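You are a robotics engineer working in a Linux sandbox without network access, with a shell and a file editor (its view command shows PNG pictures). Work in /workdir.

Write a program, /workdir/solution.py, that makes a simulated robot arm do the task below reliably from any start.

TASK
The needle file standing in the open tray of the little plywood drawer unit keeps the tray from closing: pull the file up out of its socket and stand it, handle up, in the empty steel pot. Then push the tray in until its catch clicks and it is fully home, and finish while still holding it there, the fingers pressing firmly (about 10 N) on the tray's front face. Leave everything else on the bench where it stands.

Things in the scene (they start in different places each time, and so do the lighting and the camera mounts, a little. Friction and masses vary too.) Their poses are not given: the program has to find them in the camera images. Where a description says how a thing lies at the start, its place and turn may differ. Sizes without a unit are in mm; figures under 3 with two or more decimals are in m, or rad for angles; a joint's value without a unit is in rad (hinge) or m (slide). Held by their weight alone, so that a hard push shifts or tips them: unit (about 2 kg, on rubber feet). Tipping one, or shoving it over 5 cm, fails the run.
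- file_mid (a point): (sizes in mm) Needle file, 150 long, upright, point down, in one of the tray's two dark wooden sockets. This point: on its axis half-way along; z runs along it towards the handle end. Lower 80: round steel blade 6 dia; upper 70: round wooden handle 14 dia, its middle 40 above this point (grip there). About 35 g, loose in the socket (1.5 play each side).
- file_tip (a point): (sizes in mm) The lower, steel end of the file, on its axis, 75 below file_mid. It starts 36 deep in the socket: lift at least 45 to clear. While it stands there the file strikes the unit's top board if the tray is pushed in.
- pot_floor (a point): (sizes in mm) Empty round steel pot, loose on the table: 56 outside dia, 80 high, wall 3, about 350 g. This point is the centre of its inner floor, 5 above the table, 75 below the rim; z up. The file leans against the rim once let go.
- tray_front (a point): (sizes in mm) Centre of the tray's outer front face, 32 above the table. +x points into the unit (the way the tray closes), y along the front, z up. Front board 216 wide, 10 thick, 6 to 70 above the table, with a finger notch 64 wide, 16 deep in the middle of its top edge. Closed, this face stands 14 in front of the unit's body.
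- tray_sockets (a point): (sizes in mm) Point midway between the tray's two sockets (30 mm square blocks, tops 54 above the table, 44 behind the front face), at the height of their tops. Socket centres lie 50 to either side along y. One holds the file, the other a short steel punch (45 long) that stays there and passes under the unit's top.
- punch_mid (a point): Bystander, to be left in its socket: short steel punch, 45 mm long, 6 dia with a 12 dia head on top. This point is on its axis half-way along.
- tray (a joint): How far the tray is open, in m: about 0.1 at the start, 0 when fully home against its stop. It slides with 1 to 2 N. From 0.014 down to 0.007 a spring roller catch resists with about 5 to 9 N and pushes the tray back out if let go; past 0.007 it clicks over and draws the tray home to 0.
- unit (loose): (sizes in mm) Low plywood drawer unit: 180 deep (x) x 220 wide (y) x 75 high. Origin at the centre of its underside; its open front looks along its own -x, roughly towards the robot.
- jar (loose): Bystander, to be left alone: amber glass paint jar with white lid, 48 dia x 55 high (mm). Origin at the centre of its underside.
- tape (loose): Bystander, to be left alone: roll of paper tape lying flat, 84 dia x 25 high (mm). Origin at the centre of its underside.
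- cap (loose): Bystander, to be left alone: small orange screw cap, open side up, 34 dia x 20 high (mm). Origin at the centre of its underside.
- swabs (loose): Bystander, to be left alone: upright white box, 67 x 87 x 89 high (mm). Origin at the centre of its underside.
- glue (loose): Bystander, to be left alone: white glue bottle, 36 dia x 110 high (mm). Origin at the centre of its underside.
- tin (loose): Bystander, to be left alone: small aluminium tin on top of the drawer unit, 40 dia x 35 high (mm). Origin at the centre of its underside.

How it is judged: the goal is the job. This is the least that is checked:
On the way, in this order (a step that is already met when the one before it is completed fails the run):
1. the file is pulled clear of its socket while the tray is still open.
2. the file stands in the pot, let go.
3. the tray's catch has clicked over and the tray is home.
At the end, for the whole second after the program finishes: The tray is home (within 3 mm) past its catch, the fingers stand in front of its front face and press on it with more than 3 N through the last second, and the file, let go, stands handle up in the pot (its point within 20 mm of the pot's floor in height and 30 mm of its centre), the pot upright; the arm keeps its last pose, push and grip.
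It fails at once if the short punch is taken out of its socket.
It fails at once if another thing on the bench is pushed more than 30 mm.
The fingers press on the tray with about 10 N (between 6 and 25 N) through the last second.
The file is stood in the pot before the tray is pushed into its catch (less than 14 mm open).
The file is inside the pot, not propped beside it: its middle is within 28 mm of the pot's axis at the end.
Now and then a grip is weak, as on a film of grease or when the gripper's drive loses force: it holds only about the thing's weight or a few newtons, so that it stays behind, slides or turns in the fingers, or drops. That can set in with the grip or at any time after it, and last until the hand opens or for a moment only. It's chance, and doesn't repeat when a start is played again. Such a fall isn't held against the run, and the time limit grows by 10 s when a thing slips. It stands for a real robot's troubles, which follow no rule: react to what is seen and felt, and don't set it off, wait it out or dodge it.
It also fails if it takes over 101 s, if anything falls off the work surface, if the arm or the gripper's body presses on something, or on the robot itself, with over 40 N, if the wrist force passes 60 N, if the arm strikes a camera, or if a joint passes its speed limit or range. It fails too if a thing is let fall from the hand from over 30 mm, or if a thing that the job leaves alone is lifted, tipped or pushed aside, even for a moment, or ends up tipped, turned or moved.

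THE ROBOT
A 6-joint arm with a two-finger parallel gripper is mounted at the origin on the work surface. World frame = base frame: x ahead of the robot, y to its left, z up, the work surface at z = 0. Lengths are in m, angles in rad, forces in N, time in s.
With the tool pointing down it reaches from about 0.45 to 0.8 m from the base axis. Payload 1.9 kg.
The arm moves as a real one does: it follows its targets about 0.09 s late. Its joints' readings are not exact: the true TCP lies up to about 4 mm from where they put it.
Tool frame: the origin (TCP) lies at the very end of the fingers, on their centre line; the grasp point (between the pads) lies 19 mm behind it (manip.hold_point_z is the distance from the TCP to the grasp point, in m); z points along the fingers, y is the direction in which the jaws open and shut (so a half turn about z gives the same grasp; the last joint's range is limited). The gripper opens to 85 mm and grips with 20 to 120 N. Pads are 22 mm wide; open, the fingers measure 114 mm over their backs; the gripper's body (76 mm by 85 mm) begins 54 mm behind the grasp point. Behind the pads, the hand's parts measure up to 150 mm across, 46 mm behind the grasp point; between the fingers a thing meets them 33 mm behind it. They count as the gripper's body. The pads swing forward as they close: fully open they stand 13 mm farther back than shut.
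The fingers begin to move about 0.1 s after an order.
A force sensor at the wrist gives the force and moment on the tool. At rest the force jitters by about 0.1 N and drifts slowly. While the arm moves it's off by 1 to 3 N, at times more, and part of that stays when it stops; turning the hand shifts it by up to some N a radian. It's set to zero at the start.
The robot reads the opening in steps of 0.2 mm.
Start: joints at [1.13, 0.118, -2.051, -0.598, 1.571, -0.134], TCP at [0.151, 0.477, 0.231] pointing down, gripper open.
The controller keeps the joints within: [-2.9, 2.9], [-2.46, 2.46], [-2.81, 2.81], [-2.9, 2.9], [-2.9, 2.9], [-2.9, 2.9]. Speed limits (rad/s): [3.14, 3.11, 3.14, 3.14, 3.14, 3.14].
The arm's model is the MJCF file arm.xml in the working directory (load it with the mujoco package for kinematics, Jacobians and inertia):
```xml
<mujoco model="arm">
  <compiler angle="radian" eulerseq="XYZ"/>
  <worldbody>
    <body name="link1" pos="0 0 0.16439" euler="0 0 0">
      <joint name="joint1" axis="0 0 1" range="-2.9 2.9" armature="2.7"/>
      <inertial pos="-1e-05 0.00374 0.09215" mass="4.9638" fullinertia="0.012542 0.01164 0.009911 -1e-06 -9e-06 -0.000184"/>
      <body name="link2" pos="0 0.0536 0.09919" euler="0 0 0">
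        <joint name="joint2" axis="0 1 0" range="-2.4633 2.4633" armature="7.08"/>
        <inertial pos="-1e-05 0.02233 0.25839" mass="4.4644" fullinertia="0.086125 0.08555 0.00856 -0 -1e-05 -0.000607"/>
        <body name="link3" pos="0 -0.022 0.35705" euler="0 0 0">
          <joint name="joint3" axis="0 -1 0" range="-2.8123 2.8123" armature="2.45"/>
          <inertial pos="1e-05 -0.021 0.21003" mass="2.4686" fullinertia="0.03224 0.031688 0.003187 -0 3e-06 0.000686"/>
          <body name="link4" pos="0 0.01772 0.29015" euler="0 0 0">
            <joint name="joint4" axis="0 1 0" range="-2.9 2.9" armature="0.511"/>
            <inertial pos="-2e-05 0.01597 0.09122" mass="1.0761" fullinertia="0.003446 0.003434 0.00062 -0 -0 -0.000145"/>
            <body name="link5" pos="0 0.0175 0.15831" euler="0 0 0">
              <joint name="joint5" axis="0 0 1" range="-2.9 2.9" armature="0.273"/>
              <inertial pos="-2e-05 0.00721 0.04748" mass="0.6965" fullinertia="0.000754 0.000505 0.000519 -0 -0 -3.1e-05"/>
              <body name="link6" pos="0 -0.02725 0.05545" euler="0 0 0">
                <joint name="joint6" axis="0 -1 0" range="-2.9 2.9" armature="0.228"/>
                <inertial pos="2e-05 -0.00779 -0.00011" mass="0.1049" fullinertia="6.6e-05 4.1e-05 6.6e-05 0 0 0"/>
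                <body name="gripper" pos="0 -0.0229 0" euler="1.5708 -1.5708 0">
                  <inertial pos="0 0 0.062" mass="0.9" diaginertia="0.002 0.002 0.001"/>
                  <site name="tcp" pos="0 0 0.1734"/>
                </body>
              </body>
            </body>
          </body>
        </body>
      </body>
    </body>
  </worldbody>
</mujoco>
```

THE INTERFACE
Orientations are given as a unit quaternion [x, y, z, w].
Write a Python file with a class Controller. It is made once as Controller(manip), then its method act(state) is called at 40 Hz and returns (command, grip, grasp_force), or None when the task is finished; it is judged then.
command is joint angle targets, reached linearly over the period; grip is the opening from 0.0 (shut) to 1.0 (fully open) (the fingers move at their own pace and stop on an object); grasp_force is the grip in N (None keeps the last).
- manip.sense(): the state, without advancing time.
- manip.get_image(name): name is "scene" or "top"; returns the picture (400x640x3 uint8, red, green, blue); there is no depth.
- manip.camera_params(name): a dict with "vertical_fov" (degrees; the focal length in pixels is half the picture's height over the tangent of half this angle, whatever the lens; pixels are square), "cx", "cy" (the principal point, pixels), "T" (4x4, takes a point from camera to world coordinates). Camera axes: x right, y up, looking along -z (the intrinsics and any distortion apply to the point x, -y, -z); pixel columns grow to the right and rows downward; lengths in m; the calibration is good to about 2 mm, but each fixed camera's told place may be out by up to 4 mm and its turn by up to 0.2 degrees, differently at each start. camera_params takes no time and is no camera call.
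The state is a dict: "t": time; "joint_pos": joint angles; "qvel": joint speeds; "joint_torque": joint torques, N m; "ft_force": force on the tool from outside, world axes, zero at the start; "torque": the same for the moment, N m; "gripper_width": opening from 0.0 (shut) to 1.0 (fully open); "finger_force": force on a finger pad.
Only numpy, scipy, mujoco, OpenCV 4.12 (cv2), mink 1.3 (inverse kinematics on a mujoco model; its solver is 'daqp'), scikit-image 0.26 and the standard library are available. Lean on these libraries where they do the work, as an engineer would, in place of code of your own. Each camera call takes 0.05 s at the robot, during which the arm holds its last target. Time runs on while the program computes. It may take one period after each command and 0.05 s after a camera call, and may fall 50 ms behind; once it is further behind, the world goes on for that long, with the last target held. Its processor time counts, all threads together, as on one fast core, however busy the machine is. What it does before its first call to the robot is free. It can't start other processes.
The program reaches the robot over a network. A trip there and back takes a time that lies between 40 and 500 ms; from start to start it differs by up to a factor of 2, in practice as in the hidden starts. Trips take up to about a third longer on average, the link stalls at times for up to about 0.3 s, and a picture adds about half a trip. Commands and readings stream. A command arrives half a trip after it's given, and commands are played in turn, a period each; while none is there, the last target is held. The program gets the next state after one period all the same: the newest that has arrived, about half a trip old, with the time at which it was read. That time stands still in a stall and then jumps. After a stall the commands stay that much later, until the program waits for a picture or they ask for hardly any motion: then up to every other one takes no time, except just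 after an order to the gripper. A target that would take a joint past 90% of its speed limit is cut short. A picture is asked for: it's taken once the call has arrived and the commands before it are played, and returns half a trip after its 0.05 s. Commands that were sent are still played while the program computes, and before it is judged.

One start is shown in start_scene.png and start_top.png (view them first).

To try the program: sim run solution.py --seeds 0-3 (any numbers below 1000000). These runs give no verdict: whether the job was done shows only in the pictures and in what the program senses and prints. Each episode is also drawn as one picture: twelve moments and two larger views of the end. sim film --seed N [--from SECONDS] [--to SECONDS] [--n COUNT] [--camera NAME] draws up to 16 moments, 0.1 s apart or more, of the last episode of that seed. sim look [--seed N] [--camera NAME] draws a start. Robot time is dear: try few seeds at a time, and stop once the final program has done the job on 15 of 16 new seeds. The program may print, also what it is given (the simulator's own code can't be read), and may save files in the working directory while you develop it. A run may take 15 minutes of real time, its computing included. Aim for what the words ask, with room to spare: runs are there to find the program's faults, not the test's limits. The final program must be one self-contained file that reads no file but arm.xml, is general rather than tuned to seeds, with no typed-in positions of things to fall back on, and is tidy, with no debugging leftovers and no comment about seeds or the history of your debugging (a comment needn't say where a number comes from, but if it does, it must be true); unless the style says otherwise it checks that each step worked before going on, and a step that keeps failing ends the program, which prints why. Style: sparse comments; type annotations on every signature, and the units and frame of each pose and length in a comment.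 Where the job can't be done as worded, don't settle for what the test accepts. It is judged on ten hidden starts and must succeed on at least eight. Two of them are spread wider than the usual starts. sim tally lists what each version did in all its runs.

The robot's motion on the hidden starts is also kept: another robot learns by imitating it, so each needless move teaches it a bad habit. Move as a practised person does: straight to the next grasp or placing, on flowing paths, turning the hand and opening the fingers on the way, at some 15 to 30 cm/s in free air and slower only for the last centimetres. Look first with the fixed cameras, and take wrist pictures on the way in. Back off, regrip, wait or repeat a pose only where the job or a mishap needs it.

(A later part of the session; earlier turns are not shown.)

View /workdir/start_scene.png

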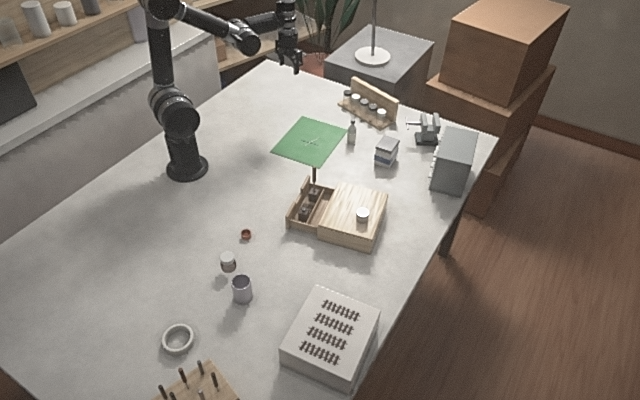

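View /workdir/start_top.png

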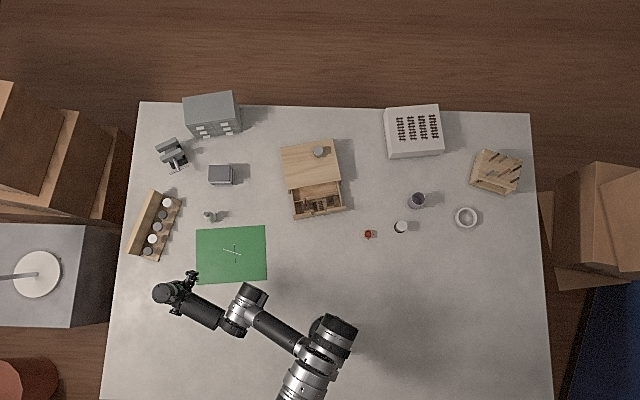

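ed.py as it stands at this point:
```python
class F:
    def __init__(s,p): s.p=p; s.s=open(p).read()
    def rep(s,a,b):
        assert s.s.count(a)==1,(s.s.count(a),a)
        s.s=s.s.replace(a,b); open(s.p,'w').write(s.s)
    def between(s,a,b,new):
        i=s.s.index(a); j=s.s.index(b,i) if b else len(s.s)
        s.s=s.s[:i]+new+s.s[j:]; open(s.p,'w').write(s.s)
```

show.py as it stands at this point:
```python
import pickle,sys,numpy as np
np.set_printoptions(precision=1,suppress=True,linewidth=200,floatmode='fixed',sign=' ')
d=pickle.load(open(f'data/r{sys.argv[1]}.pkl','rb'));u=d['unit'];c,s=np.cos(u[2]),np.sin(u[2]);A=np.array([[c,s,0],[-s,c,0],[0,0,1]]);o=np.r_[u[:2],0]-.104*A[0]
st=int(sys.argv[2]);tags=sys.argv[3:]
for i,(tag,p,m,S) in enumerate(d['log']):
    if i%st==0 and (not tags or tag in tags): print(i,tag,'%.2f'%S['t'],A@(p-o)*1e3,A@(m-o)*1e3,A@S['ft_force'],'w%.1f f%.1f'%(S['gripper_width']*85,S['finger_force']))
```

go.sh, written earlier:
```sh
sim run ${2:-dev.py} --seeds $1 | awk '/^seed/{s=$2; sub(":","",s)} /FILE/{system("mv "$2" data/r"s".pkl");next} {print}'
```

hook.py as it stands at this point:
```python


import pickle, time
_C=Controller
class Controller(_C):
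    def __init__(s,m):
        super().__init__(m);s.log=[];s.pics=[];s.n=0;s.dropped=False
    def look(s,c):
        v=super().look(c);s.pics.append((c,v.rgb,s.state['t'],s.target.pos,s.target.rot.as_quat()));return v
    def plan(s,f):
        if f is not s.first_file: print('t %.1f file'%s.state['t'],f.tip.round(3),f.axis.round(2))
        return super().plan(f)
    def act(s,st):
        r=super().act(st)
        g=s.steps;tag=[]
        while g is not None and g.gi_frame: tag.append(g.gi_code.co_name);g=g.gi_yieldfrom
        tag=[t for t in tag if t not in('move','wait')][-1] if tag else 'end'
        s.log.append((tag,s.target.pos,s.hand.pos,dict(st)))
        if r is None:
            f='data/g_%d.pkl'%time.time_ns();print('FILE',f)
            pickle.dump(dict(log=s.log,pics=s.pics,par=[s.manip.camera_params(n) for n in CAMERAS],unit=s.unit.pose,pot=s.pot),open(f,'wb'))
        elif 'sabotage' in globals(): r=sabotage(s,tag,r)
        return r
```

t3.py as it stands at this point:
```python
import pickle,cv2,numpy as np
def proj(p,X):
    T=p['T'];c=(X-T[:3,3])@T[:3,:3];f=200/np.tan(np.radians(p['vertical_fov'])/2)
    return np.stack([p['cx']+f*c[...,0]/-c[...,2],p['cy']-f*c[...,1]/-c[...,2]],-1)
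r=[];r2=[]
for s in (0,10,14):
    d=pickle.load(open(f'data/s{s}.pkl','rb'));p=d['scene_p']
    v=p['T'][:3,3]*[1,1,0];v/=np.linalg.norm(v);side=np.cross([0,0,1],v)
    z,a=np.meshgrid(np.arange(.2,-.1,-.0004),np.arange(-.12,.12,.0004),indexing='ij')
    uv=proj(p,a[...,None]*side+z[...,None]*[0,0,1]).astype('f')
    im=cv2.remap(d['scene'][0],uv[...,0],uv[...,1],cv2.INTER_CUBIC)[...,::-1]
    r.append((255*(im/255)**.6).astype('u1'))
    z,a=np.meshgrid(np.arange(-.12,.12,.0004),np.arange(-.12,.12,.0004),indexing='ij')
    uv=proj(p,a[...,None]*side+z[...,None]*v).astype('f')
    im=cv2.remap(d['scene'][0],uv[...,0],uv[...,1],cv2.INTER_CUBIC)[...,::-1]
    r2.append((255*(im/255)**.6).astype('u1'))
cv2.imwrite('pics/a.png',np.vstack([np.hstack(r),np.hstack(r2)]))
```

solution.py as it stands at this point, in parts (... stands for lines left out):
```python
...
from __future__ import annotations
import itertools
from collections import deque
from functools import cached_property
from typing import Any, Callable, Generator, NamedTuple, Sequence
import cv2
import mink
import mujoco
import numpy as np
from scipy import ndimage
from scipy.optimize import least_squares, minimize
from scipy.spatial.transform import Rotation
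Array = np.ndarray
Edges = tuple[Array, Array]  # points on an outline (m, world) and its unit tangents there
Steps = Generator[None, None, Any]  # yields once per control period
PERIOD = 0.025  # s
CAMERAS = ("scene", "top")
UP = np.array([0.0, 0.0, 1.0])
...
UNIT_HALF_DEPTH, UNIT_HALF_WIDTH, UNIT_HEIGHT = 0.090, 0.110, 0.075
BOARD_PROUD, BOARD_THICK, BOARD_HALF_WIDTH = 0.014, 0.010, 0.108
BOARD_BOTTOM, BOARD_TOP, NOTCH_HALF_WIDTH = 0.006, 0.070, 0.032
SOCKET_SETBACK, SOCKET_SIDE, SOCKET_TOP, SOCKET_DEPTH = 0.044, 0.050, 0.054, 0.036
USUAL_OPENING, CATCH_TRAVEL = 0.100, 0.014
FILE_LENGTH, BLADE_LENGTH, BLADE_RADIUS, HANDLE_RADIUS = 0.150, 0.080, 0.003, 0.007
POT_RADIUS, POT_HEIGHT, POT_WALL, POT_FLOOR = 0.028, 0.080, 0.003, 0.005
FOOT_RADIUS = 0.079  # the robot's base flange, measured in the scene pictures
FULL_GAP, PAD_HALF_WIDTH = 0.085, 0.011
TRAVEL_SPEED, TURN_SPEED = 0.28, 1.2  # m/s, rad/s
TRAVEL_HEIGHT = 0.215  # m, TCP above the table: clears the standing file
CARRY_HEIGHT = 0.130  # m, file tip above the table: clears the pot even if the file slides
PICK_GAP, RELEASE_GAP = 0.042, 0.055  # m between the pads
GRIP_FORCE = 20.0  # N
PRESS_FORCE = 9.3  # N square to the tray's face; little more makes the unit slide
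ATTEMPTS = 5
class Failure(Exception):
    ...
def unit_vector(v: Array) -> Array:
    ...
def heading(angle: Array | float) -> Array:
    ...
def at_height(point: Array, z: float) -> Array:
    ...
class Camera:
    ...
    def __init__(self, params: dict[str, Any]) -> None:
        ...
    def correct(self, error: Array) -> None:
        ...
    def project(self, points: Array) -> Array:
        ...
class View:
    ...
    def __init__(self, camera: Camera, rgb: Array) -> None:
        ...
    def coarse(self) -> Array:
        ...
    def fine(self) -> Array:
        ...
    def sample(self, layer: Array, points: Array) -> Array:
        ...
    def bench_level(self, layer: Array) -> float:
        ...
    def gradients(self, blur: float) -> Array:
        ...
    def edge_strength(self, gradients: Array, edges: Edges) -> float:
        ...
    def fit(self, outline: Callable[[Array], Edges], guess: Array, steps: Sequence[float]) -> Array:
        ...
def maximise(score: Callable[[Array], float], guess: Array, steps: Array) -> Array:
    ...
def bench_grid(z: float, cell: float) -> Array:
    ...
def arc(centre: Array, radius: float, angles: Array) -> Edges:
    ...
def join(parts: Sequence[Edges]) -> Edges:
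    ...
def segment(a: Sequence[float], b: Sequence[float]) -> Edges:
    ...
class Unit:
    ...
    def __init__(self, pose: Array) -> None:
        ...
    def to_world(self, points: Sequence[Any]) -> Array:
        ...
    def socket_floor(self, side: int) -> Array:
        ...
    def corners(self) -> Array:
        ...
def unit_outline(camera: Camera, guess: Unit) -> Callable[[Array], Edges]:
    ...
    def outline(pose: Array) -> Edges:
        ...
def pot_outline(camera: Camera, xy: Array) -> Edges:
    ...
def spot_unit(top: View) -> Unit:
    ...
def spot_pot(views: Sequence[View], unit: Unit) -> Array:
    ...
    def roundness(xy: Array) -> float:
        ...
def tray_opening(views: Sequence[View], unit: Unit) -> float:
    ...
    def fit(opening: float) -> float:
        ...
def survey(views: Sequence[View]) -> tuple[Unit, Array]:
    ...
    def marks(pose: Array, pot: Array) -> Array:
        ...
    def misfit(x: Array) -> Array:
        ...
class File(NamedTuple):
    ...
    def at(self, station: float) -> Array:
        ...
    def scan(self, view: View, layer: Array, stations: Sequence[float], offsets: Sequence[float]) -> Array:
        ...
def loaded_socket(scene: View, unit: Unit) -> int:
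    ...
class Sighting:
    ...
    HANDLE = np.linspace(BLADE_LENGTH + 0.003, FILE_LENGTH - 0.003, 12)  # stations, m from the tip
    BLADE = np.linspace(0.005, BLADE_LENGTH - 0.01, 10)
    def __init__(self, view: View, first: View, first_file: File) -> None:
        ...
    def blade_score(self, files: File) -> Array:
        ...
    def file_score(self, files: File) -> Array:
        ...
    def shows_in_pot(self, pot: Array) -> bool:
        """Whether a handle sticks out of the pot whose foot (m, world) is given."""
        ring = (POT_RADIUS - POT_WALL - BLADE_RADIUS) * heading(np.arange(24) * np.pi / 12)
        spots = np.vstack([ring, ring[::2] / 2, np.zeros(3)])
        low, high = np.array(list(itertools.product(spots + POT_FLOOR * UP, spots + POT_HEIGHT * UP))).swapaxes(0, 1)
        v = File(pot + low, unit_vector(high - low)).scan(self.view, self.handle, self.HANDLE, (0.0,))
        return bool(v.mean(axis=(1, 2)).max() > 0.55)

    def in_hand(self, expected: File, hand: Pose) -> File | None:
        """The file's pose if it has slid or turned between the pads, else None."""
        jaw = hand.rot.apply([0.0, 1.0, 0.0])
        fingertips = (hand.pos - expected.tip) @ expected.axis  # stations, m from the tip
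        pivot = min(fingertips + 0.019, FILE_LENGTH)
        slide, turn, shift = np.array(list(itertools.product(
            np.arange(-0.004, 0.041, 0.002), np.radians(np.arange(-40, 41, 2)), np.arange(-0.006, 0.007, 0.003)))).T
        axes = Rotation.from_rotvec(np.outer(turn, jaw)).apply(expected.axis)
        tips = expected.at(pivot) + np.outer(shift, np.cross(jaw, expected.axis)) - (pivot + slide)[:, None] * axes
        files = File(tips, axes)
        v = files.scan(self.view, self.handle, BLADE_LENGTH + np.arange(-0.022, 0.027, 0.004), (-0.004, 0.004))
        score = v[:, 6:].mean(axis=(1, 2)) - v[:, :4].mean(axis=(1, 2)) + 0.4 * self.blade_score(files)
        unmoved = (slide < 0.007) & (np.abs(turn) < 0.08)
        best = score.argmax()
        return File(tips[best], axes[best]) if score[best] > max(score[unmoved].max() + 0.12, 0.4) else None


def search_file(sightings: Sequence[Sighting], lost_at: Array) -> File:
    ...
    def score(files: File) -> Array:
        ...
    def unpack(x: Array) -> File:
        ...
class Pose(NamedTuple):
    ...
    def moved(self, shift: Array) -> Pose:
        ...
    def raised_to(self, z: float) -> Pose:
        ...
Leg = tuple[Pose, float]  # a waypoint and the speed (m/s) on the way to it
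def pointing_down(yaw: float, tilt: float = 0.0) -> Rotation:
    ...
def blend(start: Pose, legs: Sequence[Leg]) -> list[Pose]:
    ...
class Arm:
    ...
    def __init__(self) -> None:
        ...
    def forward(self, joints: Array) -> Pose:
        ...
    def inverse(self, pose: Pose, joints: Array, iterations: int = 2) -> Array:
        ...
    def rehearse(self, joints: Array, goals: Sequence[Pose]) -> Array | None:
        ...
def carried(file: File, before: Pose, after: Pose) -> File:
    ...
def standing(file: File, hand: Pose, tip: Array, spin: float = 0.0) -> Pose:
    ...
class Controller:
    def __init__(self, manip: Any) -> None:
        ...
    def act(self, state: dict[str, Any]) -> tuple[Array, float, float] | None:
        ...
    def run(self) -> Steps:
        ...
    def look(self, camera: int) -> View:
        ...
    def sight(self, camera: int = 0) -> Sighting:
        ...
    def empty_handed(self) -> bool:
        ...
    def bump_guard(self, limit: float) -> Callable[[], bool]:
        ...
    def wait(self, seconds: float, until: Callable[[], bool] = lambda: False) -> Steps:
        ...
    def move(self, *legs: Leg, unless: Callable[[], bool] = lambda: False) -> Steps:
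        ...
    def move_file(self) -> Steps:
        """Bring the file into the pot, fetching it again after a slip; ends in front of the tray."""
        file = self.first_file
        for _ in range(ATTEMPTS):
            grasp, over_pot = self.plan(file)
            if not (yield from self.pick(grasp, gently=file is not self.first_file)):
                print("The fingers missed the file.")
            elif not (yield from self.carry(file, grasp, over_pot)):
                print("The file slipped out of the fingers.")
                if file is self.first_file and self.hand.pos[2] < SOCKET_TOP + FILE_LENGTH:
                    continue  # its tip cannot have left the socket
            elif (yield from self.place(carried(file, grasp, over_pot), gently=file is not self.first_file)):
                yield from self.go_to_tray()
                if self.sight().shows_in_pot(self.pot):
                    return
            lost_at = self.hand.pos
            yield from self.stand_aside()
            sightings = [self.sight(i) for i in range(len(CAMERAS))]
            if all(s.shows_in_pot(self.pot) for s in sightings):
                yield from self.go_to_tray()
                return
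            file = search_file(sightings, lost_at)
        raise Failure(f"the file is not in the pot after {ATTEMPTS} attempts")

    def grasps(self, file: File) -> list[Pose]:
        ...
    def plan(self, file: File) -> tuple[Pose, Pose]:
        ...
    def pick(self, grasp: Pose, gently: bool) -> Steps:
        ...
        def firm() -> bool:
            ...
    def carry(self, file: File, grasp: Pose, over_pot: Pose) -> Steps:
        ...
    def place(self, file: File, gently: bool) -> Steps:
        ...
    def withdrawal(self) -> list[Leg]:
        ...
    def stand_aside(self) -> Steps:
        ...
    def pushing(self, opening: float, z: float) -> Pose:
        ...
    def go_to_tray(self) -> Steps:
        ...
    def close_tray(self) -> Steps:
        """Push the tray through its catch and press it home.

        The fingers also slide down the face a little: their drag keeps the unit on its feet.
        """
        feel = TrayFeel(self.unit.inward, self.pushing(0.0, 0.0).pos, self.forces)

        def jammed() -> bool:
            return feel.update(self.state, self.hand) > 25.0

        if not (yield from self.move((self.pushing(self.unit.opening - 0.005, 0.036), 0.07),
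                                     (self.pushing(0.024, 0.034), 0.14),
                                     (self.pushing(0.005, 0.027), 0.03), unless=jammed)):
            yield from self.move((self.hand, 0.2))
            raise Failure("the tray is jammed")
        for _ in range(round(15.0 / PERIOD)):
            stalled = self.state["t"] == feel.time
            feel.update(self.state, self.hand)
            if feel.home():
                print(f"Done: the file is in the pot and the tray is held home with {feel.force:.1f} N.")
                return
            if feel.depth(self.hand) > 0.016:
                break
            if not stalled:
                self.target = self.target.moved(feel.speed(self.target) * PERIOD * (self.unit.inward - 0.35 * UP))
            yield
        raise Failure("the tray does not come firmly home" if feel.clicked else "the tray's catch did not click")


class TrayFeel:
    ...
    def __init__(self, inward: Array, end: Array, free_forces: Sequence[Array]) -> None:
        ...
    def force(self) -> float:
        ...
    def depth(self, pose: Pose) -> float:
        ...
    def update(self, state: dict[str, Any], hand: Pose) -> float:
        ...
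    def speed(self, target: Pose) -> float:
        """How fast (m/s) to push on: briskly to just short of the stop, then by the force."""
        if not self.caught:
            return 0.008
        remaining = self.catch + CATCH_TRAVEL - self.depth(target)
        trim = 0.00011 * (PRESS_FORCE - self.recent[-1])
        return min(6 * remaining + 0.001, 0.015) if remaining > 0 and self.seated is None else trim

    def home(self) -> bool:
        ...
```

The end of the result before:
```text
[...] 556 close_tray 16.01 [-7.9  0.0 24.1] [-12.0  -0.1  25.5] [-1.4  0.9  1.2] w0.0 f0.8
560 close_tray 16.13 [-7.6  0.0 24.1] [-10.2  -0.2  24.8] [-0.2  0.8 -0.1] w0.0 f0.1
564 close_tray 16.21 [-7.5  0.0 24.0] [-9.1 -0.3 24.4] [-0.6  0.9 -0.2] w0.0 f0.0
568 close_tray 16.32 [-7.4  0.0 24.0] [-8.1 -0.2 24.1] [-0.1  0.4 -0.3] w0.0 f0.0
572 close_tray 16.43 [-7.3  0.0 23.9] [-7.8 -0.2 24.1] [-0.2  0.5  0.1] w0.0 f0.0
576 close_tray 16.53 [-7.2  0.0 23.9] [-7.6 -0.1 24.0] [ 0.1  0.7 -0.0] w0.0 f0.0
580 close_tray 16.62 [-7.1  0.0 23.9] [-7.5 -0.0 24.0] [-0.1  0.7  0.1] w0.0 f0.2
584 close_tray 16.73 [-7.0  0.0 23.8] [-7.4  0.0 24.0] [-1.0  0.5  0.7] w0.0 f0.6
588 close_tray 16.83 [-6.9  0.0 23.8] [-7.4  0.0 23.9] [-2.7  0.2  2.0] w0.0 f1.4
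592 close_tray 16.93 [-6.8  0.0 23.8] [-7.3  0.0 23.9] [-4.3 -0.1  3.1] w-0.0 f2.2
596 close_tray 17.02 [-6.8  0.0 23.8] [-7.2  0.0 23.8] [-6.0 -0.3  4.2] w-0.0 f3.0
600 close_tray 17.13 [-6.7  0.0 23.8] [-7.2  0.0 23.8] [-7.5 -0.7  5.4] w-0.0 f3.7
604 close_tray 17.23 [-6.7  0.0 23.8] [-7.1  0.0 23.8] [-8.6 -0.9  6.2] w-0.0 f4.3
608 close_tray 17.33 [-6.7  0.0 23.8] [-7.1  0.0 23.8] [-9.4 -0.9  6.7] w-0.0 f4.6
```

```bash
cd /workdir; python - <<'E'
from ed import F
f=F('solution.py')
f.between("\n        def jammed","        for _ in range(round(15.0",'''        legs = [(self.pushing(self.unit.opening - 0.005, 0.036), 0.07), (self.pushing(0.024, 0.034), 0.14),
                (self.pushing(-0.004, 0.025), 0.03)]
        for self.target in blend(self.target, legs):
            if feel.update(self.state, self.hand) > 25.0:
                yield from self.move((self.hand, 0.2))
                raise Failure("the tray is jammed")
            yield
            if feel.depth(self.target) > -0.0055:
                break
''')
f.rep("return 0.008\n","return 0.012\n")
f=F('hook.py')
f.rep("        r=super().act(st)\n","""        if s.n==0: r=super().act(st)
        else: r=None;s.hand=s.arm.forward(st['joint_pos'])
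        if r is None:
            s.n+=1
            if s.n<55: r=(s.joints,s.gap/FULL_GAP,GRIP_FORCE)
            else:
                F=np.array([[2*l[3]['finger_force'],-l[3]['ft_force']@s.unit.inward,l[3]['ft_force'][2]] for l in s.log[-45:]]);print('hold',F.min(0).round(1),F.max(0).round(1),'depth %.1f'%((s.hand.pos-s.pushing(0,0).pos)@s.unit.inward*1e3))
""")
E
cat solution.py hook.py > dev.py; sh go.sh 8-15 | grep -v -e drawn -e printed; sim tally | tail -2
```

```text
seed 8: ran (20.19 s, 0.21 s of it while the program computed)
  peaks (forces smoothed over 0.04 s; joint_speed as a share of its limit): {'wrist_N': 12.45, 'joint_speed': 0.29}
    Done: the file is in the pot and the tray is held home with 8.9 N.
    hold [9.7 9.7 6.5] [9.7 9.9 6.7] depth 0.9
seed 9: ran (20.64 s, 0.33 s of it while the program computed)
  peaks (forces smoothed over 0.04 s; joint_speed as a share of its limit): {'wrist_N': 13.05, 'joint_speed': 0.29}
    Done: the file is in the pot and the tray is held home with 8.9 N.
    hold [10.1 10.8  7.5] [10.2 11.   7.7] depth 2.8
seed 10: ran (21.44 s, 0.28 s of it while the program computed)
  peaks (forces smoothed over 0.04 s; joint_speed as a share of its limit): {'wrist_N': 11.74, 'joint_speed': 0.31}
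    Done: the file is in the pot and the tray is held home with 8.9 N.
    hold [9.5 9.6 6.5] [9.5 9.8 6.8] depth 4.0
seed 11: ran (19.01 s, 0.28 s of it while the program computed)
  peaks (forces smoothed over 0.04 s; joint_speed as a share of its limit): {'wrist_N': 12.26, 'joint_speed': 0.37}
    Done: the file is in the pot and the tray is held home with 8.8 N.
    hold [9.5 9.7 8.1] [9.5 9.9 8.2] depth 4.0
seed 12: ran (18.77 s, 0.18 s of it while the program computed)
  peaks (forces smoothed over 0.04 s; joint_speed as a share of its limit): {'wrist_N': 13.57, 'joint_speed': 0.34}
    Done: the file is in the pot and the tray is held home with 8.8 N.
    hold [ 9.9 10.5  8.2] [10.  10.7  8.4] depth 1.5
seed 13: ran (20.81 s, 0.23 s of it while the program computed)
  peaks (forces smoothed over 0.04 s; joint_speed as a share of its limit): {'wrist_N': 12.28, 'joint_speed': 0.28}
    Done: the file is in the pot and the tray is held home with 8.8 N.
    hold [9.5 8.7 7.3] [9.5 9.  7.6] depth 3.3
seed 14: ran (19.03 s, 0.3 s of it while the program computed)
  peaks (forces smoothed over 0.04 s; joint_speed as a share of its limit): {'wrist_N': 11.96, 'joint_speed': 0.27}
    Done: the file is in the pot and the tray is held home with 8.8 N.
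    hold [9.2 9.2 6.7] [9.2 9.4 7. ] depth 2.8
seed 15: ran (20.44 s, 0.31 s of it while the program computed)
  peaks (forces smoothed over 0.04 s; joint_speed as a share of its limit): {'wrist_N': 12.07, 'joint_speed': 0.33}
    Done: the file is in the pot and the tray is held home with 8.8 N.
    hold [7.7 7.7 6.4] [7.9 8.  7.2] depth 2.8
8 run
version 6, dev.py: 8 runs, on seeds 8-15; peak wrist force 14 N, highest fall 0 mm, largest shift of a thing to be left alone 0 mm
The program as it stands hasn't run.
```

```bash
cd /workdir; python show.py 15 3 close_tray end | tail -36 | head -26
cat > t6.py <<'E'
import pickle,sys
src=open('solution.py').read().replace("        return bool(v.mean(axis=(1, 2)).max()","        print('pot %.2f'%v.mean(axis=(1,2)).max(),end=' ')\n        return bool(v.mean(axis=(1, 2)).max()").replace("        best = score.argmax()\n","        best = score.argmax();print('hand %.2f %.2f s%.0f t%.0f'%(score[best],score[unmoved].max(),slide[best]*1e3,np.degrees(turn[best])),end=' ')\n")
exec(src)
T=[]
for s in map(int,sys.argv[1:]):
    d=pickle.load(open(f'data/r{s}.pkl','rb'));C=[Camera(p) for p in d['par']];P=d['pics']
    V=[View(C[i],P[i][1]) for i in (0,1)];u,pot=survey(V);f=File(u.socket_floor(loaded_socket(V[0],u)),UP)
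    print(s,end=' ');h=Pose(P[2][3],Rotation.from_quat(P[2][4]))
    S=Sighting(View(C[0],P[2][1]),V[0],f);S.in_hand(File(pot+CARRY_HEIGHT*UP,UP),h)
    S2=Sighting(View(C[0],P[-1][1]),V[0],f);S2.shows_in_pot(pot)
    ff=[l[3]['finger_force'] for l in d['log'] if l[0] in('carry','place')];Fz=max(l[3]['ft_force'][2] for l in d['log'] if l[0] in('place','go_to_tray'))
    print('ff %.1f Fz %.1f'%(min(ff),Fz),'pickF %.1f'%max(np.linalg.norm(l[3]['ft_force']) for l in d['log'] if l[0] in('pick','carry')))
    x,y=C[0].project(pot+.15*UP).astype(int);sl=np.s_[y-45:y+40,x-26:x+26]
    T.append(np.vstack([np.hstack([cv2.resize(i[sl],None,fx=3,fy=3,interpolation=cv2.INTER_CUBIC) for i in (k.view.rgb[...,::-1],(np.dstack([np.clip(k.change*4,0,1),k.handle,k.handle])*255).astype('u1'))]) for k in (S,S2)]))
while len(T)%6: T.append(T[0]*0)
cv2.imwrite('pics/a.png',np.vstack([np.hstack(T[i:i+6]) for i in range(0,len(T),6)]))
E
python t6.py $(seq 4 15)
```

View /workdir/pics/a.png

```text
573 close_tray 16.28 [-8.4 -0.0 25.2] [-8.8 -0.2 25.4] [ 0.1 -0.3  0.2] w0.0 f0.0
576 close_tray 16.37 [-8.4 -0.0 25.2] [-8.7 -0.2 25.3] [-0.0 -0.2  0.3] w0.0 f0.0
579 close_tray 16.43 [-8.3 -0.0 25.2] [-8.6 -0.1 25.3] [-0.3 -0.4  0.3] w0.0 f0.1
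582 close_tray 16.51 [-8.2 -0.0 25.2] [-8.6 -0.1 25.3] [-0.9 -0.7  0.8] w0.0 f0.3
585 close_tray 16.58 [-8.2 -0.0 25.1] [-8.5 -0.1 25.3] [-1.6 -1.1  1.4] w0.0 f0.7
588 close_tray 16.65 [-8.1 -0.0 25.1] [-8.5 -0.1 25.2] [-2.2 -1.4  2.1] w0.0 f1.1
591 close_tray 16.73 [-8.0 -0.0 25.1] [-8.5 -0.1 25.2] [-3.2 -1.8  3.0] w0.0 f1.6
594 close_tray 16.81 [-8.0 -0.0 25.1] [-8.4 -0.0 25.2] [-4.4 -2.3  3.8] w0.0 f2.1
597 close_tray 16.88 [-8.0 -0.0 25.1] [-8.4 -0.0 25.1] [-5.3 -2.7  4.6] w0.0 f2.7
600 close_tray 16.96 [-7.9 -0.0 25.1] [-8.4 -0.0 25.1] [-6.1 -3.0  5.4] w0.0 f3.1
603 close_tray 17.03 [-7.9 -0.0 25.1] [-8.3 -0.0 25.1] [-6.7 -3.1  5.9] w0.0 f3.4
606 close_tray 17.12 [-7.9 -0.0 25.0] [-8.3 -0.0 25.1] [-7.2 -3.2  6.4] w0.0 f3.7
609 close_tray 17.18 [-7.9 -0.0 25.0] [-8.3 -0.0 25.1] [-7.6 -3.3  6.5] w0.0 f3.9
612 close_tray 17.26 [-7.9 -0.0 25.0] [-8.3 -0.0 25.1] [-8.1 -3.4  6.9] w0.0 f4.0
615 close_tray 17.33 [-7.9 -0.0 25.0] [-8.3  0.0 25.1] [-8.3 -3.5  7.1] w0.0 f4.2
618 close_tray 17.41 [-7.9 -0.0 25.0] [-8.3 -0.0 25.0] [-8.5 -3.6  7.3] w0.0 f4.3
621 close_tray 17.48 [-7.9 -0.0 25.0] [-8.3  0.0 25.0] [-8.8 -3.7  7.4] w0.0 f4.4
624 end 17.56 [-7.9 -0.0 25.0] [-8.3  0.0 25.0] [-8.9 -3.6  7.5] w0.0 f4.4
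627 end 17.63 [-7.9 -0.0 25.0] [-8.3 -0.0 25.1] [-8.9 -3.6  7.7] w0.0 f4.5
630 end 17.71 [-7.9 -0.0 25.0] [-8.3 -0.0 25.0] [-9.1 -3.7  7.6] w0.0 f4.5
633 end 17.78 [-7.9 -0.0 25.0] [-8.2  0.0 25.1] [-8.0 -3.5  7.2] w0.0 f4.0
636 end 17.86 [-7.9 -0.0 25.0] [-8.2  0.0 25.1] [-7.9 -2.8  6.4] w-0.0 f3.8
639 end 17.93 [-7.9 -0.0 25.0] [-8.2  0.0 25.1] [-7.8 -2.8  6.7] w-0.0 f3.9
642 end 18.01 [-7.9 -0.0 25.0] [-8.2  0.0 25.1] [-7.9 -2.7  6.8] w-0.0 f3.9
645 end 18.07 [-7.9 -0.0 25.0] [-8.2  0.0 25.1] [-7.9 -2.8  6.8] w-0.0 f3.9
648 end 18.16 [-7.9 -0.0 25.0] [-8.2  0.0 25.1] [-8.0 -2.7  6.8] w-0.0 f3.9
4 hand 0.71 0.71 s-2 t2 pot 0.96 ff 21.0 Fz 2.8 pickF 2.8
5 hand 0.64 0.64 s4 t2 pot 0.80 ff 21.0 Fz 1.7 pickF 5.3
6 hand 0.86 0.86 s-2 t0 pot 0.93 ff 20.9 Fz 3.0 pickF 4.4
7 hand 0.61 0.61 s6 t2 pot 0.85 ff 20.9 Fz 2.5 pickF 4.3
8 hand 0.58 0.58 s0 t-2 pot 0.90 ff 20.0 Fz 1.3 pickF 6.0
9 hand 0.77 0.77 s4 t2 pot 1.03 ff 20.8 Fz 1.7 pickF 5.9
10 hand 0.79 0.79 s-2 t-2 pot 0.74 ff 21.0 Fz 2.4 pickF 4.0
11 hand 0.97 0.97 s-4 t-2 pot 0.95 ff 21.1 Fz 2.4 pickF 4.4
12 hand 0.50 0.50 s4 t0 pot 1.05 ff 20.9 Fz 2.3 pickF 5.3
13 hand 0.86 0.86 s0 t0 pot 0.94 ff 21.0 Fz 2.0 pickF 4.5
14 hand 0.57 0.57 s6 t0 pot 0.95 ff 19.9 Fz 1.4 pickF 6.3
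15 hand 0.96 0.95 s-2 t6 pot 1.00 ff 3.1 Fz 5.3 pickF 3.7
```

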